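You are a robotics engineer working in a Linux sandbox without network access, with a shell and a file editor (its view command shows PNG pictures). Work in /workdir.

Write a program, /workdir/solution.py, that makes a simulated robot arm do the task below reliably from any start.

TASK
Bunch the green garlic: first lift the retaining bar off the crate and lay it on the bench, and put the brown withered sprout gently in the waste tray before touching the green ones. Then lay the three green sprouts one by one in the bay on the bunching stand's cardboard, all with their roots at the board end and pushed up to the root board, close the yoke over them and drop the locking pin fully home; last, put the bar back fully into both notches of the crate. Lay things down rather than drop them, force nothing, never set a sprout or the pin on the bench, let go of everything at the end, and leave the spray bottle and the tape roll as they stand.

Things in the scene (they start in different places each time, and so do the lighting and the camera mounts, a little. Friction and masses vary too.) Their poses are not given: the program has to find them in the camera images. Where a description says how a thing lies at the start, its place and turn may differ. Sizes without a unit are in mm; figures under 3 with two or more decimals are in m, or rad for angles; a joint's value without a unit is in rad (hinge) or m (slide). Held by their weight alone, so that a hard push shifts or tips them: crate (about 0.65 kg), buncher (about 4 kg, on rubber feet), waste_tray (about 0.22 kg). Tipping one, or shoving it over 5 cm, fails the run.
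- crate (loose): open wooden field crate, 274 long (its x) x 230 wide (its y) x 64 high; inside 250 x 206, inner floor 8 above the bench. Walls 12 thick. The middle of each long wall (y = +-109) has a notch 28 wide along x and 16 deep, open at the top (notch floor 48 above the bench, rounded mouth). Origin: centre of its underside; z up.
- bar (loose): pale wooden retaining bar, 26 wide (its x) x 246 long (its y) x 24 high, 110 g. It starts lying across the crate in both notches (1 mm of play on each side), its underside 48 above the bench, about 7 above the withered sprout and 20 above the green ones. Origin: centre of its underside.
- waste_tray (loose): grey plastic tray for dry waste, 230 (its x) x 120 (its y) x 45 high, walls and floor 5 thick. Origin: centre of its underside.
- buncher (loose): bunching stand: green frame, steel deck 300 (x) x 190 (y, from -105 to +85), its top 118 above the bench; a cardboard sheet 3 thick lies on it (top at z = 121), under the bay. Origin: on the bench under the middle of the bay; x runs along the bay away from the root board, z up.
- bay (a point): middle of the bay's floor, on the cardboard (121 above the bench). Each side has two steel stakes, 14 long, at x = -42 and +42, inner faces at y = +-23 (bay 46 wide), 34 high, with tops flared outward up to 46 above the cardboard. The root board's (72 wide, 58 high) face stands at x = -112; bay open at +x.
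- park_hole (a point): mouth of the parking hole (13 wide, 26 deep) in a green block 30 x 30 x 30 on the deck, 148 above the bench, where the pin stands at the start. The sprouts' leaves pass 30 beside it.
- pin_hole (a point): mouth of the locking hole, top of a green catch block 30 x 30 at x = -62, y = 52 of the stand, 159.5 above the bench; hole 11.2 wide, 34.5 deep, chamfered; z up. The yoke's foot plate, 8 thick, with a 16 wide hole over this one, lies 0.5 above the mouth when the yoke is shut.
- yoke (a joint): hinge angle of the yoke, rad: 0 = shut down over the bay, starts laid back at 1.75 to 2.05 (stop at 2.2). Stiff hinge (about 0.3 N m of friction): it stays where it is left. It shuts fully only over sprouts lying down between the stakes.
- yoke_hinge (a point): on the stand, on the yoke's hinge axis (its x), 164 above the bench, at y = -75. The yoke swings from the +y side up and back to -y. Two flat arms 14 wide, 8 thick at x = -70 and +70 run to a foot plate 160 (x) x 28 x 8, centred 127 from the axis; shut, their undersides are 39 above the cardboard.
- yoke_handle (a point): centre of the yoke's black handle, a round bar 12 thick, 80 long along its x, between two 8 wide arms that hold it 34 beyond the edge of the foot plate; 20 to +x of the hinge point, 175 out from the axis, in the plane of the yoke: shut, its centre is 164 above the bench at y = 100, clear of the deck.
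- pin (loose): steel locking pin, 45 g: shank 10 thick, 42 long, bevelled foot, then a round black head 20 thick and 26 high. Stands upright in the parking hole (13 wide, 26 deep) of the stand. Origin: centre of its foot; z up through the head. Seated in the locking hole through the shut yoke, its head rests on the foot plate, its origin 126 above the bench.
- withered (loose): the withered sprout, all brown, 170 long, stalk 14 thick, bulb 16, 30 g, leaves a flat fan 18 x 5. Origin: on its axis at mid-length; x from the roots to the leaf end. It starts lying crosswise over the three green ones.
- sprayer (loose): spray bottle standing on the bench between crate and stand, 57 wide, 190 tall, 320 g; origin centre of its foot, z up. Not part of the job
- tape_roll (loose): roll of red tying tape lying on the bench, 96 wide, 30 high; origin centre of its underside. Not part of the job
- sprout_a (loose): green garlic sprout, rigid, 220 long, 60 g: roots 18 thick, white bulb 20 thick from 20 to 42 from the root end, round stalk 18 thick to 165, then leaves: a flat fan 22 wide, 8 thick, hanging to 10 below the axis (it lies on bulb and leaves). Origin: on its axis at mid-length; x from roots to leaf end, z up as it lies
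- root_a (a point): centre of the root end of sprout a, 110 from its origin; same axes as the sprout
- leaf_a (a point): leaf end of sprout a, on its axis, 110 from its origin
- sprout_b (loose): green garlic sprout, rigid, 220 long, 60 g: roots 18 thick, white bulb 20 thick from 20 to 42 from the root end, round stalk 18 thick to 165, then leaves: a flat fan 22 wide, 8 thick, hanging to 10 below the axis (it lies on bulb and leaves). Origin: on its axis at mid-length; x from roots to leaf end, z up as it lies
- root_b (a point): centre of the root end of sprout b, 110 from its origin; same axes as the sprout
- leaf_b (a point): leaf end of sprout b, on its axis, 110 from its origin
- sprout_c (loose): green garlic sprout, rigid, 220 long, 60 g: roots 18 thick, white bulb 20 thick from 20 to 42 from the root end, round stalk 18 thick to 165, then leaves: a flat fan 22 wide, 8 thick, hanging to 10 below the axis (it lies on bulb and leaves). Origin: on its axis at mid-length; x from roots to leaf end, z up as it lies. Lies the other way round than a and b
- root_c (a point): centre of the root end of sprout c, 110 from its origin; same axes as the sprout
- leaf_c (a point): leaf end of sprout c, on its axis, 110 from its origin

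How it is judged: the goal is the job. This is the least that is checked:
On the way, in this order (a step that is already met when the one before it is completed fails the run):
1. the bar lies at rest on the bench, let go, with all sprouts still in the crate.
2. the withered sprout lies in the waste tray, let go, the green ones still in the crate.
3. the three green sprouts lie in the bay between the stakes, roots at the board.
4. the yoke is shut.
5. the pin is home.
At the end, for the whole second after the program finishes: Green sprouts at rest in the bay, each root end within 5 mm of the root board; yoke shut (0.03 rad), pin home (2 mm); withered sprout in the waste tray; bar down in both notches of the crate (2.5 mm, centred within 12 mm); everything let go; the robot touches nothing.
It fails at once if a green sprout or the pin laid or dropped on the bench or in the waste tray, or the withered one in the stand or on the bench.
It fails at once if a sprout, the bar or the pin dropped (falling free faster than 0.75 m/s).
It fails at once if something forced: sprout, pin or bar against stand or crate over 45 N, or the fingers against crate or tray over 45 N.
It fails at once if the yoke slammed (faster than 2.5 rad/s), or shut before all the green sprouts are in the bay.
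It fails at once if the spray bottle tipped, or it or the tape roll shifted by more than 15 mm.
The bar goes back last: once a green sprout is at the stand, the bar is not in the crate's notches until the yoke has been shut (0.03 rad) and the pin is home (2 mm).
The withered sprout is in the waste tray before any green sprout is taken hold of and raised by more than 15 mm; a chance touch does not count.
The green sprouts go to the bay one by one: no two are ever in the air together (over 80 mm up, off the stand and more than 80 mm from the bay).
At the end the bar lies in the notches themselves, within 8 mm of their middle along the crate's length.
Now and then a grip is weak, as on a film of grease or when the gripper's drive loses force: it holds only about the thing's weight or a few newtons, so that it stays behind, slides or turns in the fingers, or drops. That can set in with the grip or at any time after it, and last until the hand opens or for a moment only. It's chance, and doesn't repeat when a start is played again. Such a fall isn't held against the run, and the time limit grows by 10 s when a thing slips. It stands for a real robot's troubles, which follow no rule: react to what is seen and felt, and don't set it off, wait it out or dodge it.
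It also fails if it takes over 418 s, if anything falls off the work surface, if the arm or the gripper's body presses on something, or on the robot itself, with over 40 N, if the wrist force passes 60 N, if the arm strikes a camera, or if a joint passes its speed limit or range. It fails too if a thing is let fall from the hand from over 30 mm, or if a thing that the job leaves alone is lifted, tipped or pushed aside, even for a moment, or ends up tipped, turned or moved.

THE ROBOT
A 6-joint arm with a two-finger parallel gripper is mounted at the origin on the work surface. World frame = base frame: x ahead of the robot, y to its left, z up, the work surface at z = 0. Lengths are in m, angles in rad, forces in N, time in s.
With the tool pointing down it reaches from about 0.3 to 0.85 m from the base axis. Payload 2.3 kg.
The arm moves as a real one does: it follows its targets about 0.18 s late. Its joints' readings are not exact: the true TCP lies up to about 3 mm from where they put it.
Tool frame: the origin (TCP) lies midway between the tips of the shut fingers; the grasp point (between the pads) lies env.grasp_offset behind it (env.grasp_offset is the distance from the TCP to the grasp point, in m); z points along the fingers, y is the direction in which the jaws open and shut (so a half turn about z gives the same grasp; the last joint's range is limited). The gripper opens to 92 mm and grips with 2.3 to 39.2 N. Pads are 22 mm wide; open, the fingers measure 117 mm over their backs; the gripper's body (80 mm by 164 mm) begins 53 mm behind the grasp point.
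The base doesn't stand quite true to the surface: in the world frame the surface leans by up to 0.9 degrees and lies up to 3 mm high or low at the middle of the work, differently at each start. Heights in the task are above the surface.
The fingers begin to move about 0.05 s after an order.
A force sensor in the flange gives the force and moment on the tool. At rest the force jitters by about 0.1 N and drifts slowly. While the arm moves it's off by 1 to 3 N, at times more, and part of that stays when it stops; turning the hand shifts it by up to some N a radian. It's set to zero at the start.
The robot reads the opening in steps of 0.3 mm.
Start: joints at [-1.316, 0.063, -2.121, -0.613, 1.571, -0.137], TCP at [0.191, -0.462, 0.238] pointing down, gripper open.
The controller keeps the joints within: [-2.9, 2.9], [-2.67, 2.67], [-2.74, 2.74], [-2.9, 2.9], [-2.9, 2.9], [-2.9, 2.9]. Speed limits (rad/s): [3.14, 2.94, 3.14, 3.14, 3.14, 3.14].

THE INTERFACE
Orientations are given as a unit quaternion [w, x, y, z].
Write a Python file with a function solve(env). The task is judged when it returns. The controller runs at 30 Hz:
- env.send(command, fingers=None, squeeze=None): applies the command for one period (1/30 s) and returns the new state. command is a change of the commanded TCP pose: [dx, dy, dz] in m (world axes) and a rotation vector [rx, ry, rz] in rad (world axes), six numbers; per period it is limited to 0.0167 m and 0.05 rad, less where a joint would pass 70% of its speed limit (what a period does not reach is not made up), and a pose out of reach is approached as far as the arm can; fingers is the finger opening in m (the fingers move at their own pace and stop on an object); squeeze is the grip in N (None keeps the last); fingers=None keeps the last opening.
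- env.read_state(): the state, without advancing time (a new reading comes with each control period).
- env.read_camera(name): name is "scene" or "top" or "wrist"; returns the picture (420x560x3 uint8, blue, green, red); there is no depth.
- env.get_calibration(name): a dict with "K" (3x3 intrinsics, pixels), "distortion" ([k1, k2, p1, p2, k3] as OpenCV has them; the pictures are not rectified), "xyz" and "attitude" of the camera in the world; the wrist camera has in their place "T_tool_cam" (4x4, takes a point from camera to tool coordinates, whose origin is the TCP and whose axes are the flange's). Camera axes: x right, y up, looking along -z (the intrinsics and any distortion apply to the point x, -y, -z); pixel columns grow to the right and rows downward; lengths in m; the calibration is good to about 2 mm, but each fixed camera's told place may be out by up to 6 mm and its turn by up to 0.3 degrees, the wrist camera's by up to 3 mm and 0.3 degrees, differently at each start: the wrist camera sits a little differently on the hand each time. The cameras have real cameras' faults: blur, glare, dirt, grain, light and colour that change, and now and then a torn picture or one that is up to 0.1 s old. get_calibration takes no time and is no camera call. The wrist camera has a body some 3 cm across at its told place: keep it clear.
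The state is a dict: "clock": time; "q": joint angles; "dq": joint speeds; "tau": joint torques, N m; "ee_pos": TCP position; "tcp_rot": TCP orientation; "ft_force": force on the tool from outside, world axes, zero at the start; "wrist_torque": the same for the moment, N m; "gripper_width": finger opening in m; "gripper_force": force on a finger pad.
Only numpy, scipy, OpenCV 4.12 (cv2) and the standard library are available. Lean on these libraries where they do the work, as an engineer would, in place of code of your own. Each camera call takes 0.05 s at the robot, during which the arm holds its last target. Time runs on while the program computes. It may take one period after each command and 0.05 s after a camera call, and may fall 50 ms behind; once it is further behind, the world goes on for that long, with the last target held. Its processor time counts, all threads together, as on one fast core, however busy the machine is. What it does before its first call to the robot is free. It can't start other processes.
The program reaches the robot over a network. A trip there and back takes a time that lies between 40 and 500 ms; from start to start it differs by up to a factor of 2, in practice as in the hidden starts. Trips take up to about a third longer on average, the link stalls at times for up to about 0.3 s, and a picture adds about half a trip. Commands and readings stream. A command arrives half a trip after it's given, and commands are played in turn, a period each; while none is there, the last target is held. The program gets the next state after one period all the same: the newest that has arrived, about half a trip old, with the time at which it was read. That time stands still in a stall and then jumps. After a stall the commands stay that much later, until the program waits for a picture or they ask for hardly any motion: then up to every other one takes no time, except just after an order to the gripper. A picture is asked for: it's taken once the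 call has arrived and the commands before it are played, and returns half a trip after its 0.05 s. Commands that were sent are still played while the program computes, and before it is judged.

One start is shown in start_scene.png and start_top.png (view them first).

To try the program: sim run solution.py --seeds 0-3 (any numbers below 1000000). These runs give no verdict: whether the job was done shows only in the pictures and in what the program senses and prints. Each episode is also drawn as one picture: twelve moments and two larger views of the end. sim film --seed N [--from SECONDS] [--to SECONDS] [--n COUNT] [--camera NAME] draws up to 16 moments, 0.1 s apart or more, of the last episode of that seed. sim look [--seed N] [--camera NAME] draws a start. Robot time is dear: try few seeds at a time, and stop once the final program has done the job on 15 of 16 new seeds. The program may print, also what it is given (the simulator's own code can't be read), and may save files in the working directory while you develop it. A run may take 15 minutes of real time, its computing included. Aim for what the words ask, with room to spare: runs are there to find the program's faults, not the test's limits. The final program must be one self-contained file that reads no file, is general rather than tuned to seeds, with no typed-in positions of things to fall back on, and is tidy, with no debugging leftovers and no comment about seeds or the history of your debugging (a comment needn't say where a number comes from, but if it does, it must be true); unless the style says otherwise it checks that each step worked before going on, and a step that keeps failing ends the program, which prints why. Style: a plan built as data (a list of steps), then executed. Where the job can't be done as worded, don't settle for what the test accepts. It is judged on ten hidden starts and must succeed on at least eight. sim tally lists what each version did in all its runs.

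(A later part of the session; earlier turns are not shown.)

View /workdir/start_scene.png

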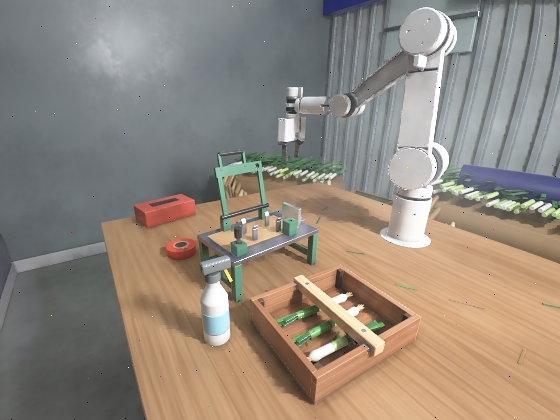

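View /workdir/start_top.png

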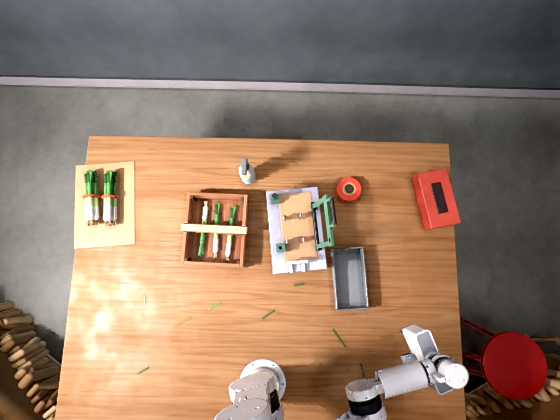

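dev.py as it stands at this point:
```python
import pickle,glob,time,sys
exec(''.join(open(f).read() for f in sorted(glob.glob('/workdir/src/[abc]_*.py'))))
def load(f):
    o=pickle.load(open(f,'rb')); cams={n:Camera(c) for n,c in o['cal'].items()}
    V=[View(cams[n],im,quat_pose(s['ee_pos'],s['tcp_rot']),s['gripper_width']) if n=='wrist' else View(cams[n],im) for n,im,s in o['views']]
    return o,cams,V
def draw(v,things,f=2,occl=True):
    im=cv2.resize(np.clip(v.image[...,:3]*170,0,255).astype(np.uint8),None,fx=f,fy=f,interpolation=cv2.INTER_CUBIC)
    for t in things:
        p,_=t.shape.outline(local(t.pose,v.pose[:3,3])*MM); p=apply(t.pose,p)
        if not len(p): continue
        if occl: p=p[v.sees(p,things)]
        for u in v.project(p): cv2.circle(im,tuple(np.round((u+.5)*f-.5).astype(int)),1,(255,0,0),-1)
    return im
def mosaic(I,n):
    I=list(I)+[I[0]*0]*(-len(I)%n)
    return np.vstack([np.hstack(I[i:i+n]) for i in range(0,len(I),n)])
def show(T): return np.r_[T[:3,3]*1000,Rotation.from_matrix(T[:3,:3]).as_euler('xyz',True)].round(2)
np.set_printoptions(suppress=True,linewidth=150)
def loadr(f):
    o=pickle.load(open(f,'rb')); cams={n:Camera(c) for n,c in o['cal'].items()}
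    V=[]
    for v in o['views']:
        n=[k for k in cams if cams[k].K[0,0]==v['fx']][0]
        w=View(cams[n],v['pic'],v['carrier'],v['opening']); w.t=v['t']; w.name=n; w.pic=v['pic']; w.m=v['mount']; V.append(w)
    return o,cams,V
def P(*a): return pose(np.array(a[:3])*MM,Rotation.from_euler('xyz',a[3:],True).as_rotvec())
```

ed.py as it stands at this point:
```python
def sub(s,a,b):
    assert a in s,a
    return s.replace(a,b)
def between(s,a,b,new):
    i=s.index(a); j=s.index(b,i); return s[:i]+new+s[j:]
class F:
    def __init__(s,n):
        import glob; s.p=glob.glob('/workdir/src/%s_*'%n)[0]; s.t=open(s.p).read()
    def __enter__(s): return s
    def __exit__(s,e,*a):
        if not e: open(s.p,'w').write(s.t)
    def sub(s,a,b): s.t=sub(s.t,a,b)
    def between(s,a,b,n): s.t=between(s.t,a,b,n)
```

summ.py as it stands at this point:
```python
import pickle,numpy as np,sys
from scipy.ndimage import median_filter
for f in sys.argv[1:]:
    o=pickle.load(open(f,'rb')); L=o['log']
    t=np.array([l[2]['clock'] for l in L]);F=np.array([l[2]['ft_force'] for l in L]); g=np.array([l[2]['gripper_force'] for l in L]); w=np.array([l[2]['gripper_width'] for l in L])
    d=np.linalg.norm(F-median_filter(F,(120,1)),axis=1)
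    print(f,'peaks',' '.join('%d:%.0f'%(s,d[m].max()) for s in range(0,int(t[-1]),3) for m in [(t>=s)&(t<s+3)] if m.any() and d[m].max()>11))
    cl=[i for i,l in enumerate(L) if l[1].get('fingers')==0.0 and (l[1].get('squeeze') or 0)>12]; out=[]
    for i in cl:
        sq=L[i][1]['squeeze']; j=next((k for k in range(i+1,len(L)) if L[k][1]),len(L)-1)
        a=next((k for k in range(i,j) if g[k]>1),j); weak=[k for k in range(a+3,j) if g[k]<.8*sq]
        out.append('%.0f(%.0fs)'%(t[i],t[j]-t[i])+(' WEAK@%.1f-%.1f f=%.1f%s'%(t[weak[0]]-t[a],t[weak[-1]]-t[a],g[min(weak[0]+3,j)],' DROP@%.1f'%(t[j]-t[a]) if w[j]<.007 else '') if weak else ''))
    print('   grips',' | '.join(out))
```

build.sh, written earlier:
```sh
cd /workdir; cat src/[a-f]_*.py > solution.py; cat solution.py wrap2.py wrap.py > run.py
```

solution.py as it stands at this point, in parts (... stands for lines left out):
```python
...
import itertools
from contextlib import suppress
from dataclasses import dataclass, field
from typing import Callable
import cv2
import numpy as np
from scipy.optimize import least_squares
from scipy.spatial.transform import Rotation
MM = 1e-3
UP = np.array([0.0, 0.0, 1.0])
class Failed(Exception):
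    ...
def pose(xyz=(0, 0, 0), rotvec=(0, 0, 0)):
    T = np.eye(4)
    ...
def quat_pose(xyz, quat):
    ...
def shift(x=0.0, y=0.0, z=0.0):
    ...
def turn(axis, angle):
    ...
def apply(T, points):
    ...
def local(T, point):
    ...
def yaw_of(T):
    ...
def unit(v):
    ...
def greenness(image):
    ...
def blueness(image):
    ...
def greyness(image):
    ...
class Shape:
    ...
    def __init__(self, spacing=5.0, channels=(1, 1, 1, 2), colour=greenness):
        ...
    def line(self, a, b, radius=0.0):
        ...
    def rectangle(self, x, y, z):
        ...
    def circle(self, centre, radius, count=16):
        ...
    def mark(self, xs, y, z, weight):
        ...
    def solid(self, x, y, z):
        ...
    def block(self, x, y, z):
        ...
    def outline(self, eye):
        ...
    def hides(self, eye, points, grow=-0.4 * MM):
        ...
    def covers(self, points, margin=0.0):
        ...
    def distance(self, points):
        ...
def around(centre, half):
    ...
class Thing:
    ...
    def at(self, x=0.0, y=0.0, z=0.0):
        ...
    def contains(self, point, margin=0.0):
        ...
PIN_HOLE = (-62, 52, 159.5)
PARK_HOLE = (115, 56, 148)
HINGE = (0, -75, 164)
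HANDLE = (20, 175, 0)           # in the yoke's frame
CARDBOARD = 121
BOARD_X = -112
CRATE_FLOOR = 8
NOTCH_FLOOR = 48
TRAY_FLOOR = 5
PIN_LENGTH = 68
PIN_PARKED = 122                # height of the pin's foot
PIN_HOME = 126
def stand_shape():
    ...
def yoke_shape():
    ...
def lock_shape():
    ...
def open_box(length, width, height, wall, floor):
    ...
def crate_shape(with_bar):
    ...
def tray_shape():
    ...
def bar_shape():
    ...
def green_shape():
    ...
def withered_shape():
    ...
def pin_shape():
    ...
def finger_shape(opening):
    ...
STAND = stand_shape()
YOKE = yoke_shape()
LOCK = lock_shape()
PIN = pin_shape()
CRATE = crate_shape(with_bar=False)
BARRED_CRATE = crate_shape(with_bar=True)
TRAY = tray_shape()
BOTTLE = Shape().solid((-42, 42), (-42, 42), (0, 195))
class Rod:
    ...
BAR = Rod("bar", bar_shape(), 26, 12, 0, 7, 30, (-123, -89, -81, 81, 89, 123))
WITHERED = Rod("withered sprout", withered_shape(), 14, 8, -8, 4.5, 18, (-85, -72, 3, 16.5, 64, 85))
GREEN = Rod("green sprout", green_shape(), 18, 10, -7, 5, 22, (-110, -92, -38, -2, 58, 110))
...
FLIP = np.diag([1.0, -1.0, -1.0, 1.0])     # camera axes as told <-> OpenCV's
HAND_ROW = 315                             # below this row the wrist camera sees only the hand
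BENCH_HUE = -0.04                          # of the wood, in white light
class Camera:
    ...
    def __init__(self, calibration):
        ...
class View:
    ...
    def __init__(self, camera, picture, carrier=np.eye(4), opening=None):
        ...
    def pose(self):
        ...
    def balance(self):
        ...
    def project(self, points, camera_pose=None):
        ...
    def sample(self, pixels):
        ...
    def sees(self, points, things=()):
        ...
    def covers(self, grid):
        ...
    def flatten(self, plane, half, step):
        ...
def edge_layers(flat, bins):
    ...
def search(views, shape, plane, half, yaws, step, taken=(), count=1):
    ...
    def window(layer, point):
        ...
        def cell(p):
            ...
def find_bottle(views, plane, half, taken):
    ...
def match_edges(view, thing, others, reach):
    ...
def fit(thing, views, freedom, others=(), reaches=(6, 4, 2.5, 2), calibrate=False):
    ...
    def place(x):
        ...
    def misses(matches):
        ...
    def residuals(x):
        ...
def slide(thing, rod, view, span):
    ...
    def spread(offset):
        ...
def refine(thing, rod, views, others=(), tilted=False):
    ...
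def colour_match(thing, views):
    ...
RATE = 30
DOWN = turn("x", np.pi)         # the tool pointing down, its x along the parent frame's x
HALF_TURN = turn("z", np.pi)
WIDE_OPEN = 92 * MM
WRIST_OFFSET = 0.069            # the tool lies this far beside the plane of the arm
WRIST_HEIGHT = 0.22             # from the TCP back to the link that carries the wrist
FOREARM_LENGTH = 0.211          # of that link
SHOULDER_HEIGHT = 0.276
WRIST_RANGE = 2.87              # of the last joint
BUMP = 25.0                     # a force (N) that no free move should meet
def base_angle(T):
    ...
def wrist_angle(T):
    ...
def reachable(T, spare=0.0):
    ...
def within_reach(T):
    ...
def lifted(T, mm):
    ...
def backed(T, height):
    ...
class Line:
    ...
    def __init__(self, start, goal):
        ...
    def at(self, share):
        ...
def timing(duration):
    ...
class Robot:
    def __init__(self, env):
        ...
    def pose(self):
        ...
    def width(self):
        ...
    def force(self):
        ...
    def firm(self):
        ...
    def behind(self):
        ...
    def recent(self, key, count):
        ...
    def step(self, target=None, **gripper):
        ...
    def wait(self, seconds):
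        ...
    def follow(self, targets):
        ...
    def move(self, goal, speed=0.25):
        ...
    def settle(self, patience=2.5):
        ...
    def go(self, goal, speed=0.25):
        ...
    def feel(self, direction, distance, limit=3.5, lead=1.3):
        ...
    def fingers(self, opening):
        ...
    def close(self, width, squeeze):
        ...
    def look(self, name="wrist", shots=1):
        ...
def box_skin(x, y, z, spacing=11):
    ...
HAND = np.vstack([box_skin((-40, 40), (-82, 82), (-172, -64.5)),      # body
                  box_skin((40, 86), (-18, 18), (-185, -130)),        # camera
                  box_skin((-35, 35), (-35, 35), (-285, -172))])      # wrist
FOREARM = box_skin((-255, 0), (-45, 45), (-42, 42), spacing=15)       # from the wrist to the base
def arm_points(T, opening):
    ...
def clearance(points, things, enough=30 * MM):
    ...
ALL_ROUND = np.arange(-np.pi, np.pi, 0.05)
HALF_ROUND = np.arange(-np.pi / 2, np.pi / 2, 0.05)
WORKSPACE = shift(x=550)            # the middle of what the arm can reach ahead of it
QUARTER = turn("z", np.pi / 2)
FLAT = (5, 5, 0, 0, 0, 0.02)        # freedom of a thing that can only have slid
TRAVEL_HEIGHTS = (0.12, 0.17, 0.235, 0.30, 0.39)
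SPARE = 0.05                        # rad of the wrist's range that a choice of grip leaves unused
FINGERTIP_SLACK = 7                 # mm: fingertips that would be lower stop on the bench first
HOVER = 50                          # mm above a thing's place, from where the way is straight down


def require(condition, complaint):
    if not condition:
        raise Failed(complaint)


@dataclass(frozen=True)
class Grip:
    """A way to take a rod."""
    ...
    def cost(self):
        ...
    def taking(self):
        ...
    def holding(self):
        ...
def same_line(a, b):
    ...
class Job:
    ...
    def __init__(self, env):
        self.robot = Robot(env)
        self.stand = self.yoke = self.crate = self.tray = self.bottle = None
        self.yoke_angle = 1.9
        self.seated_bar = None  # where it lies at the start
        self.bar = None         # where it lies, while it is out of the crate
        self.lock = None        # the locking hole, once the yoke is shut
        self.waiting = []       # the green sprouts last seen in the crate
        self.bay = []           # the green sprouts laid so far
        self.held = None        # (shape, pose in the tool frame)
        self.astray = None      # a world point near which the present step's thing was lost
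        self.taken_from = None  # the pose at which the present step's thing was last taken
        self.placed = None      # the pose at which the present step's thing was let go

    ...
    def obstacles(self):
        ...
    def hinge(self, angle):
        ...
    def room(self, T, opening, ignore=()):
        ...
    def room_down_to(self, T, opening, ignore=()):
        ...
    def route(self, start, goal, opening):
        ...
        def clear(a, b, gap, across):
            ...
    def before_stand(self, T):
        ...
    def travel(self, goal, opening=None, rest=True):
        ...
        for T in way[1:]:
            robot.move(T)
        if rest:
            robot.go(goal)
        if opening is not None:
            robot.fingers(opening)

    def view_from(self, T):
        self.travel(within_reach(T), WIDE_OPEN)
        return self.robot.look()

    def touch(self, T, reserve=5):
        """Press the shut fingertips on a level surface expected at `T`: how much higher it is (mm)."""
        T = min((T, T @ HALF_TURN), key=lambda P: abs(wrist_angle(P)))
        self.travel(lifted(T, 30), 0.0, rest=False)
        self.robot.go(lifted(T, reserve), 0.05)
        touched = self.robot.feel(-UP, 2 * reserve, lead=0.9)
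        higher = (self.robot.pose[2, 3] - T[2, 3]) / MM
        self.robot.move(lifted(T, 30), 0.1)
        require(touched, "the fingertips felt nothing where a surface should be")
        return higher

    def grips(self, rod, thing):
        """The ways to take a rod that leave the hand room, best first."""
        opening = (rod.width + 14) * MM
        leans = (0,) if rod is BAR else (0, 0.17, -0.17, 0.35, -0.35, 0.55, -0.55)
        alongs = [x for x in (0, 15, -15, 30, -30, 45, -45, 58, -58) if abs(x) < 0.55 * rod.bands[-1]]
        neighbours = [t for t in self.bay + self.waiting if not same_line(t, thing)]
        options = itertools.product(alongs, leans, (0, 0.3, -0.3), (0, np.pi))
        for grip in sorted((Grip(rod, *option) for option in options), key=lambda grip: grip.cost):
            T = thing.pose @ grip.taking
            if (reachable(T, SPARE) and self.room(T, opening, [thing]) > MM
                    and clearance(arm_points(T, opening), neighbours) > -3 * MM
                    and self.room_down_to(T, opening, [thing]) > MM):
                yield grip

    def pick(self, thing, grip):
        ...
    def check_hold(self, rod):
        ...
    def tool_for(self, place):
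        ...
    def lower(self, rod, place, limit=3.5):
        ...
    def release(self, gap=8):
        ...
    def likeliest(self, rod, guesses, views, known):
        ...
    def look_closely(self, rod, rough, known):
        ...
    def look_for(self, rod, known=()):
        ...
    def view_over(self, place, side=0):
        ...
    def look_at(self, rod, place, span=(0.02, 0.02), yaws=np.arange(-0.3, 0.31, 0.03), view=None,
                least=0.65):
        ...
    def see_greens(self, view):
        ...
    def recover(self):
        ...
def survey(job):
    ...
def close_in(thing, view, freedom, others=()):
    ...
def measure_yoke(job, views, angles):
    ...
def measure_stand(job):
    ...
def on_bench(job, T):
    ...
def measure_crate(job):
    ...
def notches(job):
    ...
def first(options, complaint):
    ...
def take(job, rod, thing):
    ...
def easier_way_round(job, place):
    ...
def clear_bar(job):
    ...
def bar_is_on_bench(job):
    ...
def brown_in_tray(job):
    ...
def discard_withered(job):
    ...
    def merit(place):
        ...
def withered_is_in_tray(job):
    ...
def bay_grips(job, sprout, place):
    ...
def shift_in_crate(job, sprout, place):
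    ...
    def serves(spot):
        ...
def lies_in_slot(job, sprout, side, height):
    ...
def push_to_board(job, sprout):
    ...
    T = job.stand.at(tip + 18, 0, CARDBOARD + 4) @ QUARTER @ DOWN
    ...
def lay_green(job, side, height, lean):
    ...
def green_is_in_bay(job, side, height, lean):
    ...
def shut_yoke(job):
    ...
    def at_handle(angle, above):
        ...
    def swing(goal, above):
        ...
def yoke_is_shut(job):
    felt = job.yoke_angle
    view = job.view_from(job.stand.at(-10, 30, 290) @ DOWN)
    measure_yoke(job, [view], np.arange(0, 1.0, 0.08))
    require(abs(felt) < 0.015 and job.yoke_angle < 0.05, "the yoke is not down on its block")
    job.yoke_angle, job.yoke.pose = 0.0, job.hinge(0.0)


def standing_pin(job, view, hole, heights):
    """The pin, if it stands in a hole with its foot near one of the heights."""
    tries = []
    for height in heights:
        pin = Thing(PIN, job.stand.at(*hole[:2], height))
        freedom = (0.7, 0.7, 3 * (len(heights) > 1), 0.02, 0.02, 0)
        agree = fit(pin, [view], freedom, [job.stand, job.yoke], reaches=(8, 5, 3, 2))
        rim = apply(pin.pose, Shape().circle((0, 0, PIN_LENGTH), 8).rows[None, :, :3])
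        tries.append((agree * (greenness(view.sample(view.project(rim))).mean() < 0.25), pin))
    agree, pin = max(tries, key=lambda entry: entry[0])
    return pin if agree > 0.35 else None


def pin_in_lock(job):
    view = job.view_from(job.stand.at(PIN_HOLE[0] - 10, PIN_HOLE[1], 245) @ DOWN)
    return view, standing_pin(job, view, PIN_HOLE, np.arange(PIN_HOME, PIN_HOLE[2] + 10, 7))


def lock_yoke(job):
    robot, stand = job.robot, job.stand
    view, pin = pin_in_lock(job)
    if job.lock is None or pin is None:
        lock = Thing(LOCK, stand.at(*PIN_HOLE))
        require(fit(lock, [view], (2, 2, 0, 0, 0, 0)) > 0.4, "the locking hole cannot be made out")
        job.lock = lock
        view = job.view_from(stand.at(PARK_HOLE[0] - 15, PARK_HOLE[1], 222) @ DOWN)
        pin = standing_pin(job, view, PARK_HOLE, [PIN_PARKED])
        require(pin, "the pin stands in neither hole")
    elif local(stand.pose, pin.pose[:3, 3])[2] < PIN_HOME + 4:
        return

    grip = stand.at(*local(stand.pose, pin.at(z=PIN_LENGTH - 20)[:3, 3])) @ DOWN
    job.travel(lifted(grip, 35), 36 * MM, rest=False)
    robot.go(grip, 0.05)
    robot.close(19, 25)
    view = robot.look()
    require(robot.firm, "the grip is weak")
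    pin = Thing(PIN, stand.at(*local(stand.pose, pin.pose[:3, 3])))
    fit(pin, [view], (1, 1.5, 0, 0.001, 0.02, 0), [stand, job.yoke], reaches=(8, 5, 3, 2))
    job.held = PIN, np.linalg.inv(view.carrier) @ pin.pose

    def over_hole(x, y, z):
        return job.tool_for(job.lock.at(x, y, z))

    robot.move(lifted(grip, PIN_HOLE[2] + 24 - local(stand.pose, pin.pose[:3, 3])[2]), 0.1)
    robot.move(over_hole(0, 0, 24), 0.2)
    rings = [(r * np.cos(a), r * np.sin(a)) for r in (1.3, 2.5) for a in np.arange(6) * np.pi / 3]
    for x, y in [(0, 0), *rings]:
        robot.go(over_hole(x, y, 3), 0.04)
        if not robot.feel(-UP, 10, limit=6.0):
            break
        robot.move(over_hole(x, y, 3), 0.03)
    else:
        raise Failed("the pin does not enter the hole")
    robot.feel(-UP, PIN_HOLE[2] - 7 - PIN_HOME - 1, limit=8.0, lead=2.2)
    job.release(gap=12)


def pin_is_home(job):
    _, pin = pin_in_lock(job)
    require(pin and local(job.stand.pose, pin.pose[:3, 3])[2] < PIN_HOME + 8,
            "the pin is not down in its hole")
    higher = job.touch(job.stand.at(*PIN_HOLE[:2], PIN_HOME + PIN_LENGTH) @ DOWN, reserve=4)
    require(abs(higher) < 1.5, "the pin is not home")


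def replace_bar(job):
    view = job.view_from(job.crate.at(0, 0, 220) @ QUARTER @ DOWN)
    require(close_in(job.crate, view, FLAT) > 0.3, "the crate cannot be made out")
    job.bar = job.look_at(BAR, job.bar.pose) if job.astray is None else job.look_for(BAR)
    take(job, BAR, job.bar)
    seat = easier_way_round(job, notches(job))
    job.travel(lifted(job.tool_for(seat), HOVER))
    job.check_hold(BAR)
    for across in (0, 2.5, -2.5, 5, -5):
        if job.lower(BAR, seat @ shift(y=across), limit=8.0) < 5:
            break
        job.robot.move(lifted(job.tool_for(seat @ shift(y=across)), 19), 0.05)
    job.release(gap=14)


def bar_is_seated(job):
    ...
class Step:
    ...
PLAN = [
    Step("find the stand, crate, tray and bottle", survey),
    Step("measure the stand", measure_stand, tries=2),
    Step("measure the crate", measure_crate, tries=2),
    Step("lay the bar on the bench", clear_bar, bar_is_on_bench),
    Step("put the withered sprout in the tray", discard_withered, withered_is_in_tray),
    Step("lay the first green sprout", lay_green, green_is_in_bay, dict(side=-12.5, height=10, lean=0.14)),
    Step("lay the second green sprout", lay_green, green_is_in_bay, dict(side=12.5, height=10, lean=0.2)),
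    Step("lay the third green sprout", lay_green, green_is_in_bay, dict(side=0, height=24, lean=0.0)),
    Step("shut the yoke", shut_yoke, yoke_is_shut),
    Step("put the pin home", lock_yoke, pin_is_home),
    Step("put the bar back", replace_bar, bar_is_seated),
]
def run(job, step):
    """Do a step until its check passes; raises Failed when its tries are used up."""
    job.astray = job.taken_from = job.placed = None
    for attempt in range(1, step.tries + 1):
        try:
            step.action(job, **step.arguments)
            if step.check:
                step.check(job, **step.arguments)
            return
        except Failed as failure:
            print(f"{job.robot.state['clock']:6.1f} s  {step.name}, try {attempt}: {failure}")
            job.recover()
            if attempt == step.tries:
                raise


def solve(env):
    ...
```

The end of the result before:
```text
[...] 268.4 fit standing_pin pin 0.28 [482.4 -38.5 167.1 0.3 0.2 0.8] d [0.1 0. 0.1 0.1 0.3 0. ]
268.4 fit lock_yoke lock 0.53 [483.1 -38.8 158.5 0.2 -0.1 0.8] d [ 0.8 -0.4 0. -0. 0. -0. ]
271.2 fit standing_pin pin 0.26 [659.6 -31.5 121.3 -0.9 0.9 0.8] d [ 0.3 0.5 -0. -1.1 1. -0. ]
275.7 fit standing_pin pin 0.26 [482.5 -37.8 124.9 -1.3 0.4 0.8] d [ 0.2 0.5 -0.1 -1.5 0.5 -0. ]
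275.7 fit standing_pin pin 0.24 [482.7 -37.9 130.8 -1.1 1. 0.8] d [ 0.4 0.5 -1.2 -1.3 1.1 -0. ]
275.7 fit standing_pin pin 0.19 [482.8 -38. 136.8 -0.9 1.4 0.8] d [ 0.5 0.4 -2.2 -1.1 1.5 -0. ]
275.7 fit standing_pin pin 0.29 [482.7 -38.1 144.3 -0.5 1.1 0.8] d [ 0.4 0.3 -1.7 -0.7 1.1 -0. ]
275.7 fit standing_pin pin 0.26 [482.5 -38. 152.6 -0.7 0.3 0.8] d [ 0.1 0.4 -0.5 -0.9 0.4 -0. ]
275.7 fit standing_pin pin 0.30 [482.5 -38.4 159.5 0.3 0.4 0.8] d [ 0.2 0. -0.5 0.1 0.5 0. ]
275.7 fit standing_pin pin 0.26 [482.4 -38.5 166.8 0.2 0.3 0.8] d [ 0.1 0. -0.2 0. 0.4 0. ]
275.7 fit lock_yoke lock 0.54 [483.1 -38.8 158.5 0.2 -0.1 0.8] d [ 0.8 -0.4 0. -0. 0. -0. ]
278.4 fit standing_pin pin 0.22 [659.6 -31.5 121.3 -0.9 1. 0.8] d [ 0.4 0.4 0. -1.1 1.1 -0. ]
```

```bash
cd /workdir && cat > t_pin.py <<'E'
from dev import *
I=[];DATA=[]
for f in sorted(glob.glob('d/r_*.pkl')):
    o=pickle.load(open(f,'rb'))
    if 'notes' not in o: continue
    N=[n for n in o['notes'] if not isinstance(n,str)]
    sp=[n for n in N if n[1]=='standing_pin']
    if not sp: continue
    o,cams,V=loadr(f)
    V[1].balance(); cast=cams['wrist'].cast
    lock=[n for n in N if n[2]=='lock'][0][3]; S=lock@shift(*(-np.array(PIN_HOLE)))
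    for t in sorted({n[0] for n in sp})[:5]:
        v=min(V,key=lambda v:abs(v.t-t)); v.camera.mount=v.m; v.image[...,3]-=cast
        ns=[n for n in sp if n[0]==t]; hole=PIN_HOLE if len(ns)>1 else PARK_HOLE
        DATA.append((f,t,v,S,hole))
        c=v.project(apply(S,np.array(hole)*MM+(0,0,.02))).astype(int)
        cr=np.pad(v.image,((50,50),(50,50),(0,0)))[c[1]:c[1]+100,c[0]:c[0]+100]
        im=np.vstack([np.clip(cr[...,:3]*170,0,255),np.dstack([np.clip((cr[...,3]+.1)*500,0,255)]*3)]).astype(np.uint8)
        im=cv2.resize(im,None,fx=1.5,fy=1.5); cv2.putText(im,'%s %.2f'%(f[4:10],max(n[4] for n in ns)),(2,12),0,.45,(0,255,255)); I.append(im)
cv2.imwrite('d/w.png',mosaic(I,10)); pickle.dump([(f,t,v.image,v.carrier,v.opening,v.m,v.camera.K,S,h) for f,t,v,S,h in DATA],open('d/pins.pk','wb'))
E
python3 t_pin.py
```

View /workdir/d/w.png

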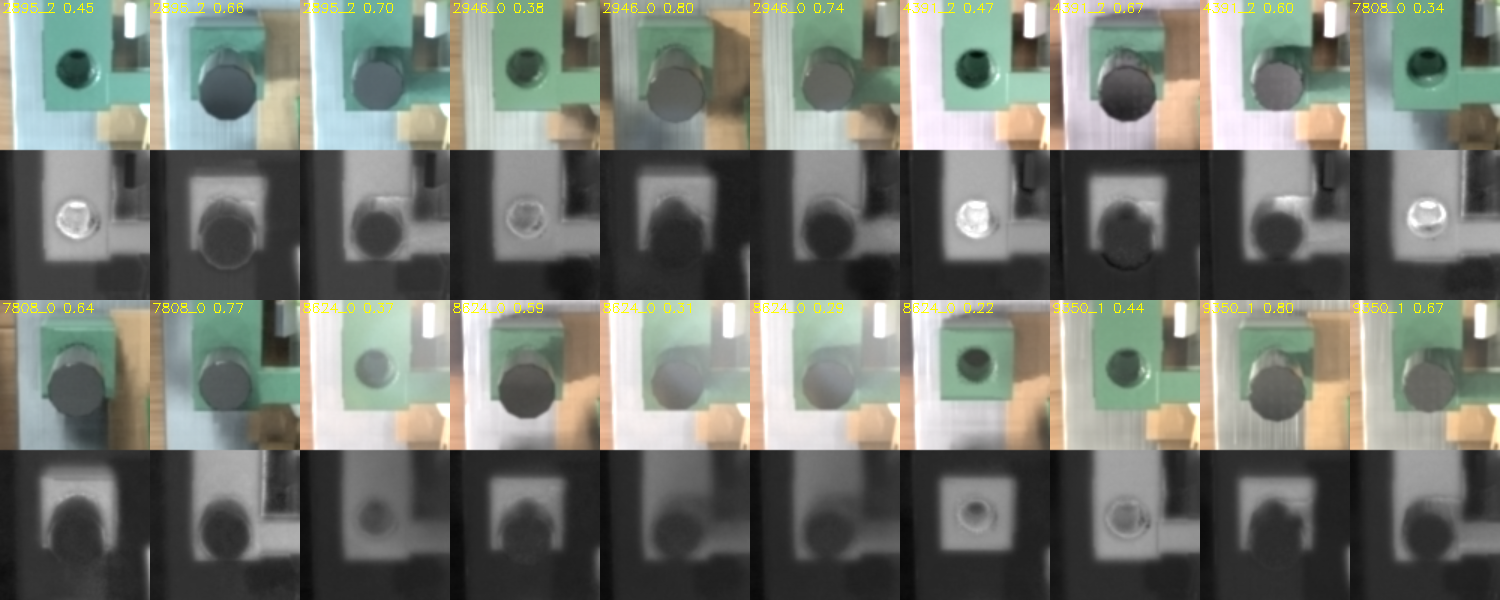

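```bash
cd /workdir && python3 - <<'E'
from ed import *
with F('f') as f:
    f.between("def standing_pin(","    grip = stand.at(*local(stand.pose, pin.at(z=PIN_LENGTH - 20)",'''def pin_above_home(job):
    """How far the pin in the locking hole stands above its home (mm), felt on top of its head."""
    head = job.stand.at(*PIN_HOLE[:2], PIN_HOME + PIN_LENGTH)
    return job.touch(head @ DOWN, reserve=4, proud=PIN_HOLE[2] - PIN_HOME)


def lock_yoke(job):
    robot, stand = job.robot, job.stand
    if job.lock is None:
        view = job.view_from(stand.at(PIN_HOLE[0] - 10, PIN_HOLE[1], 245) @ DOWN)
        lock = Thing(LOCK, stand.at(*PIN_HOLE))
        require(fit(lock, [view], (2, 2, 0, 0, 0, 0)) > 0.4, "the locking hole cannot be made out")
        job.lock = lock
    if job.astray is not None and np.hypot(*local(job.lock.pose, job.astray)[:2]) < 30:
        higher = pin_above_home(job)
        if higher < PIN_TOLERANCE:
            return
        pin = Thing(PIN, job.lock.at(z=PIN_HOME + higher - PIN_HOLE[2]))
    else:
        view = job.view_from(stand.at(PARK_HOLE[0] - 15, PARK_HOLE[1], 222) @ DOWN)
        pin = Thing(PIN, stand.at(*PARK_HOLE[:2], PIN_PARKED))
        fit(pin, [view], (0.7, 0.7, 0, 0.02, 0.02, 0), [stand, job.yoke], reaches=(8, 5, 3, 2))

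''')
    f.between("def pin_is_home(job):","def replace_bar",'''def pin_is_home(job):
    require(abs(pin_above_home(job)) < PIN_TOLERANCE, "the pin is not home")


''')
    f.sub("""    for attempt in range(1, step.tries + 1):
        try:
""","""    for attempt, job.glance in zip(range(1, step.tries + 1), itertools.cycle(GLANCES)):
        try:
""")
    f.sub("""    for attempt, job.glance in zip(range(1, step.tries + 1), itertools.cycle(GLANCES)):
        try:
""","""    for attempt in range(1, step.tries + 1):
        job.glance = GLANCES[(attempt - 1) % len(GLANCES)]
        try:
""")
with F('e') as f:
    f.sub("""from where the way is straight down
""","""from where the way is straight down
PIN_TOLERANCE = 1.5                 # mm
# Each try at a step looks from a little further aside (mm), so that glare and dirt fall elsewhere.
GLANCES = ((0, 0), (-10, 18), (-10, -18), (10, 18), (10, -18))
""")
    f.sub("Each try at a step looks from a little further aside (mm)","Each try at a step looks from a slightly different place (mm)")
    f.sub("""        self.yoke_angle = 1.9
""","""        self.yoke_angle = 1.9
        self.glance = GLANCES[0]
""")
    f.between("    def view_from(self, T):","    def grips(self",'''    def view_from(self, T):
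        aside = within_reach(T @ shift(*self.glance))
        self.travel(aside if self.room(aside, WIDE_OPEN) > 15 * MM else within_reach(T), WIDE_OPEN)
        return self.robot.look()

    def touch(self, T, reserve=5, proud=0):
        """Press the shut fingertips on a level surface expected at `T`: how much higher it is (mm).
        The surface may also stand up to `proud` mm higher."""
        robot = self.robot
        T = min((T, T @ HALF_TURN), key=lambda P: abs(wrist_angle(P)))
        self.travel(lifted(T, max(30, proud + 15)), 0.0, rest=False)
        robot.go(lifted(T, proud + reserve), 0.05)
        touched = (proud and robot.feel(-UP, proud, lead=2.2)) or robot.feel(-UP, 2 * reserve, lead=0.9)
        higher = (robot.pose[2, 3] - T[2, 3]) / MM
        robot.move(lifted(T, max(higher, 0) + 30), 0.1)
        require(touched, "the fingertips felt nothing where a surface should be")
        return higher

''')
E
sh build.sh; awk 'length>110' solution.py; sim run run.py --seeds 102,107-109
```

```text
seed 102: ran (272.32 s, 3.57 s of it while the program computed)
  peaks (forces smoothed over 0.04 s; joint_speed as a share of its limit): {'wrist_N': 15.33, 'joint_speed': 0.46}
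  printed:
       6.3 s  done: find the stand, crate, tray and bottle
      30.7 s  done: measure the stand
      44.9 s  done: measure the crate
      62.9 s  done: lay the bar on the bench
      89.8 s  done: put the withered sprout in the tray
     121.9 s  done: lay the first green sprout
     151.2 s  done: lay the second green sprout
     183.6 s  done: lay the third green sprout
     205.2 s  done: shut the yoke
     237.9 s  done: put the pin home
     270.7 s  done: put the bar back
    The job is done.
    LOG d/r_8624_1.pkl
seed 107: ran (301.77 s, 3.88 s of it while the program computed)
  peaks (forces smoothed over 0.04 s; joint_speed as a share of its limit): {'wrist_N': 15.06, 'joint_speed': 0.44}
  printed:
       6.9 s  done: find the stand, crate, tray and bottle
      33.8 s  done: measure the stand
      49.0 s  done: measure the crate
      69.5 s  done: lay the bar on the bench
      97.3 s  done: put the withered sprout in the tray
     131.5 s  done: lay the first green sprout
     163.5 s  done: lay the second green sprout
     200.3 s  done: lay the third green sprout
     224.7 s  done: shut the yoke
     263.4 s  done: put the pin home
     300.1 s  done: put the bar back
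    The job is done.
    LOG d/r_2503_0.pkl
seed 108: ran (286.31 s, 3.86 s of it while the program computed)
  peaks (forces smoothed over 0.04 s; joint_speed as a share of its limit): {'wrist_N': 16.38, 'joint_speed': 0.48}
  printed:
       6.7 s  done: find the stand, crate, tray and bottle
      32.1 s  done: measure the stand
      46.7 s  done: measure the crate
      66.5 s  done: lay the bar on the bench
      94.2 s  done: put the withered sprout in the tray
     126.7 s  done: lay the first green sprout
     156.3 s  done: lay the second green sprout
     190.8 s  done: lay the third green sprout
     213.8 s  done: shut the yoke
     250.6 s  done: put the pin home
     284.7 s  done: put the bar back
    The job is done.
    LOG d/r_5372_0.pkl
seed 109: ran (298.87 s, 4.47 s of it while the program computed)
  peaks (forces smoothed over 0.04 s; joint_speed as a share of its limit): {'wrist_N': 14.75, 'joint_speed': 0.46}
  printed:
       6.5 s  done: find the stand, crate, tray and bottle
      31.7 s  done: measure the stand
      46.8 s  done: measure the crate
      65.9 s  done: lay the bar on the bench
      91.6 s  done: put the withered sprout in the tray
     123.7 s  done: lay the first green sprout
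     152.7 s  done: lay the second green sprout
     164.8 s  lay the third green sprout, try 1: it slipped out of the fingers
     207.1 s  done: lay the third green sprout
     230.0 s  done: shut the yoke
     263.9 s  done: put the pin home
     297.1 s  done: put the bar back
    The job is done.
    LOG d/r_9564_0.pkl
seed 102 drawn, picture: /workdir/pics/film_34_102.png
seed 107 drawn, picture: /workdir/pics/film_34_107.png
seed 108 drawn, picture: /workdir/pics/film_34_108.png
seed 109 drawn, picture: /workdir/pics/film_34_109.png
4 run
```

```bash
cd /workdir && cat > marg.py <<'E'
import pickle,glob,collections,numpy as np,re
R=collections.defaultdict(list)
for f in 'r_8624_0 r_8624_1 r_2503_0 r_5372_0 r_9564_0 r_4391_2 r_2895_2 r_9350_1 r_7808_0 r_2946_0'.split():
    o=pickle.load(open('d/%s.pkl'%f,'rb')); B=collections.defaultdict(list)
    for n in o['notes']:
        if not isinstance(n,str): continue
        w=n.split()
        if w[1] in('fit','refine'):
            m=re.search(r' (\d\.\d\d) \[',n); B[(w[0],w[2],w[3])].append(float(m[1]))
        if w[1]=='search' and w[2]=='green': R['search green'].append(min(eval(n[n.index('['):])))
        if w[1]=='feel' and w[2] in('touch',) and f in 'r_8624_1 r_2503_0 r_5372_0 r_9564_0': print(f,n)
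    for (t,a,b),v in B.items(): R[a,b].append(min(v) if a=='see_greens' else max(v))
for k,v in R.items(): print(k,np.round(sorted(v)[:6],2),np.median(v))
E
python3 marg.py; python3 summ.py d/r_2503_0.pkl d/r_5372_0.pkl d/r_9564_0.pkl
```

View /workdir/pics/film_34_109.png

```text
r_8624_1 30.0 feel touch True went 3.2 of 12.0 stand [  0.1  15.  124.2] crate [  39.5 -344.6  120. ]
r_8624_1 44.1 feel touch True went 4.6 of 12.0 stand [-13.6 359.8  73.5] crate [ 0.3  0.  73.8]
r_8624_1 234.8 feel touch False went 33.6 of 33.5 stand [-62.1  52.  198.1] crate [ -28.2 -310.2  196.7]
r_8624_1 237.2 feel touch True went 3.6 of 8.0 stand [-61.4  52.  194.4] crate [ -27.6 -310.3  193. ]
r_8624_1 268.3 feel touch True went 4.4 of 8.0 stand [-13.9 360.3  73.5] crate [ 0.5  0.2 72. ]
r_2503_0 33.1 feel touch True went 3.8 of 12.0 stand [  0.1  14.8 123.4] crate [  10.9 -353.9  122.1]
r_2503_0 48.3 feel touch True went 4.8 of 12.0 stand [ 21.2 373.9  70.3] crate [ 0.6 -2.2 73.5]
r_2503_0 259.6 feel touch False went 33.6 of 33.5 stand [-62.1  52.1 198. ] crate [ -63.7 -328.3  199.6]
r_2503_0 262.7 feel touch True went 3.8 of 8.0 stand [-61.4  51.8 194.2] crate [ -63.  -328.6  195.9]
r_2503_0 297.6 feel touch True went 4.3 of 8.0 stand [ 21.1 376.3  70.3] crate [ 0.5  0.2 72. ]
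r_5372_0 31.4 feel touch True went 2.7 of 12.0 stand [  0.2  15.  124.7] crate [  -3.2 -325.4  123.3]
r_5372_0 46.0 feel touch True went 4.5 of 12.0 stand [ 39.4 337.7  72.4] crate [ 0.1 -2.2 73.8]
r_5372_0 246.7 feel touch False went 33.5 of 33.5 stand [-62.1  52.1 198.1] crate [ -62.9 -298.7  197.8]
r_5372_0 249.8 feel touch True went 4.3 of 8.0 stand [-61.4  51.9 193.8] crate [ -62.2 -298.8  193.5]
r_5372_0 282.3 feel touch True went 4.3 of 8.0 stand [ 39.6 340.1  72.4] crate [ 0.5  0.2 72. ]
r_9564_0 31.0 feel touch True went 3.8 of 12.0 stand [  0.1  14.9 123.5] crate [  -5.1 -367.1  124.8]
r_9564_0 46.0 feel touch True went 5.4 of 12.0 stand [ 10.5 385.3  68.3] crate [ 0.2 -1.4 72.9]
r_9564_0 260.4 feel touch False went 33.6 of 33.5 stand [-62.   52.  198.1] crate [ -57.9 -337.7  201.6]
r_9564_0 263.2 feel touch True went 4.4 of 8.0 stand [-61.5  51.8 193.7] crate [ -57.3 -337.7  197.2]
r_9564_0 294.7 feel touch True went 4.4 of 8.0 stand [ 10.5 387.1  68.3] crate [ 0.5  0.2 72. ]
search green [0.45 0.47 0.52 0.53 0.54 0.54] 0.87
('close_in', 'stand') [0.55 0.56 0.7  0.7  0.73 0.74] 0.735
('measure_stand', 'stand') [0.76 0.77 0.77 0.78 0.78 0.79] 0.785
('measure_yoke', 'yoke') [0.52 0.55 0.55 0.58 0.62 0.66] 0.72
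('close_in', 'tray') [0.75 0.79 0.81 0.83 0.83 0.84] 0.835
('close_in', 'bcrate') [0.59 0.6  0.66 0.74 0.77 0.77] 0.77
('measure_crate', 'bcrate') [0.62 0.72 0.72 0.72 0.75 0.76] 0.755
('look_at', 'bar') [0.71 0.74 0.75 0.82 0.84 0.85] 0.91
('<genexpr>', 'bar') [0.72 0.77 0.79 0.82 0.83 0.83] 0.88
('see_greens', 'green') [0.56 0.57 0.57 0.58 0.59 0.61] 0.675
('look_at', 'withered') [0.52 0.56 0.58 0.61 0.64 0.67] 0.69
('<genexpr>', 'wit') [0.61 0.66 0.72 0.75 0.77 0.77] 0.77
('<genexpr>', 'green') [0.62 0.63 0.65 0.66 0.7  0.7 ] 0.78
('green_is_in_bay', 'green') [0.59 0.59 0.65 0.69 0.71 0.72] 0.8
('likeliest', 'green') [0.71 0.8  0.82 0.86] 0.81
('standing_pin', 'pin') [0.22 0.22 0.26 0.26 0.29 0.29] 0.445
('lock_yoke', 'lock') [0.53 0.54 0.54 0.55 0.78 0.8 ] 0.8
('lock_yoke', 'pin') [0.45 0.47 0.5  0.51 0.52 0.54] 0.56
('close_in', 'crate') [0.55 0.59 0.64 0.64 0.67 0.69] 0.6799999999999999
('bar_is_seated', 'crate') [0.55 0.61 0.63 0.65 0.68 0.73] 0.68
('look_at', 'green') [0.73 0.83] 0.78
('likeliest', 'bar') [0.93 0.94] 0.935
('survey', 'stand') [0.79] 0.79
('survey', 'bcrate') [0.8] 0.8
('survey', 'tray') [0.74] 0.74
d/r_2503_0.pkl peaks 30:14 33:15 63:17 219:14 285:12
   grips 52(13s) | 76(17s) | 108(19s) | 140(19s) | 172(21s) | 233(15s) | 274(13s)
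d/r_5372_0.pkl peaks 30:14 60:16 207:15 210:15 234:16 270:12
   grips 50(13s) | 73(17s) | 105(18s) | 135(17s) | 164(19s) | 222(14s) WEAK@3.6-3.6 f=25.2 | 261(12s)
d/r_9564_0.pkl peaks 30:12 60:15 225:13 282:14 285:13
   grips 50(12s) | 72(15s) | 102(17s) | 132(17s) | 164(1s) WEAK@0.2-0.8 f=4.7 DROP@0.8 | 185(18s) | 238(13s) | 274(11s)
```

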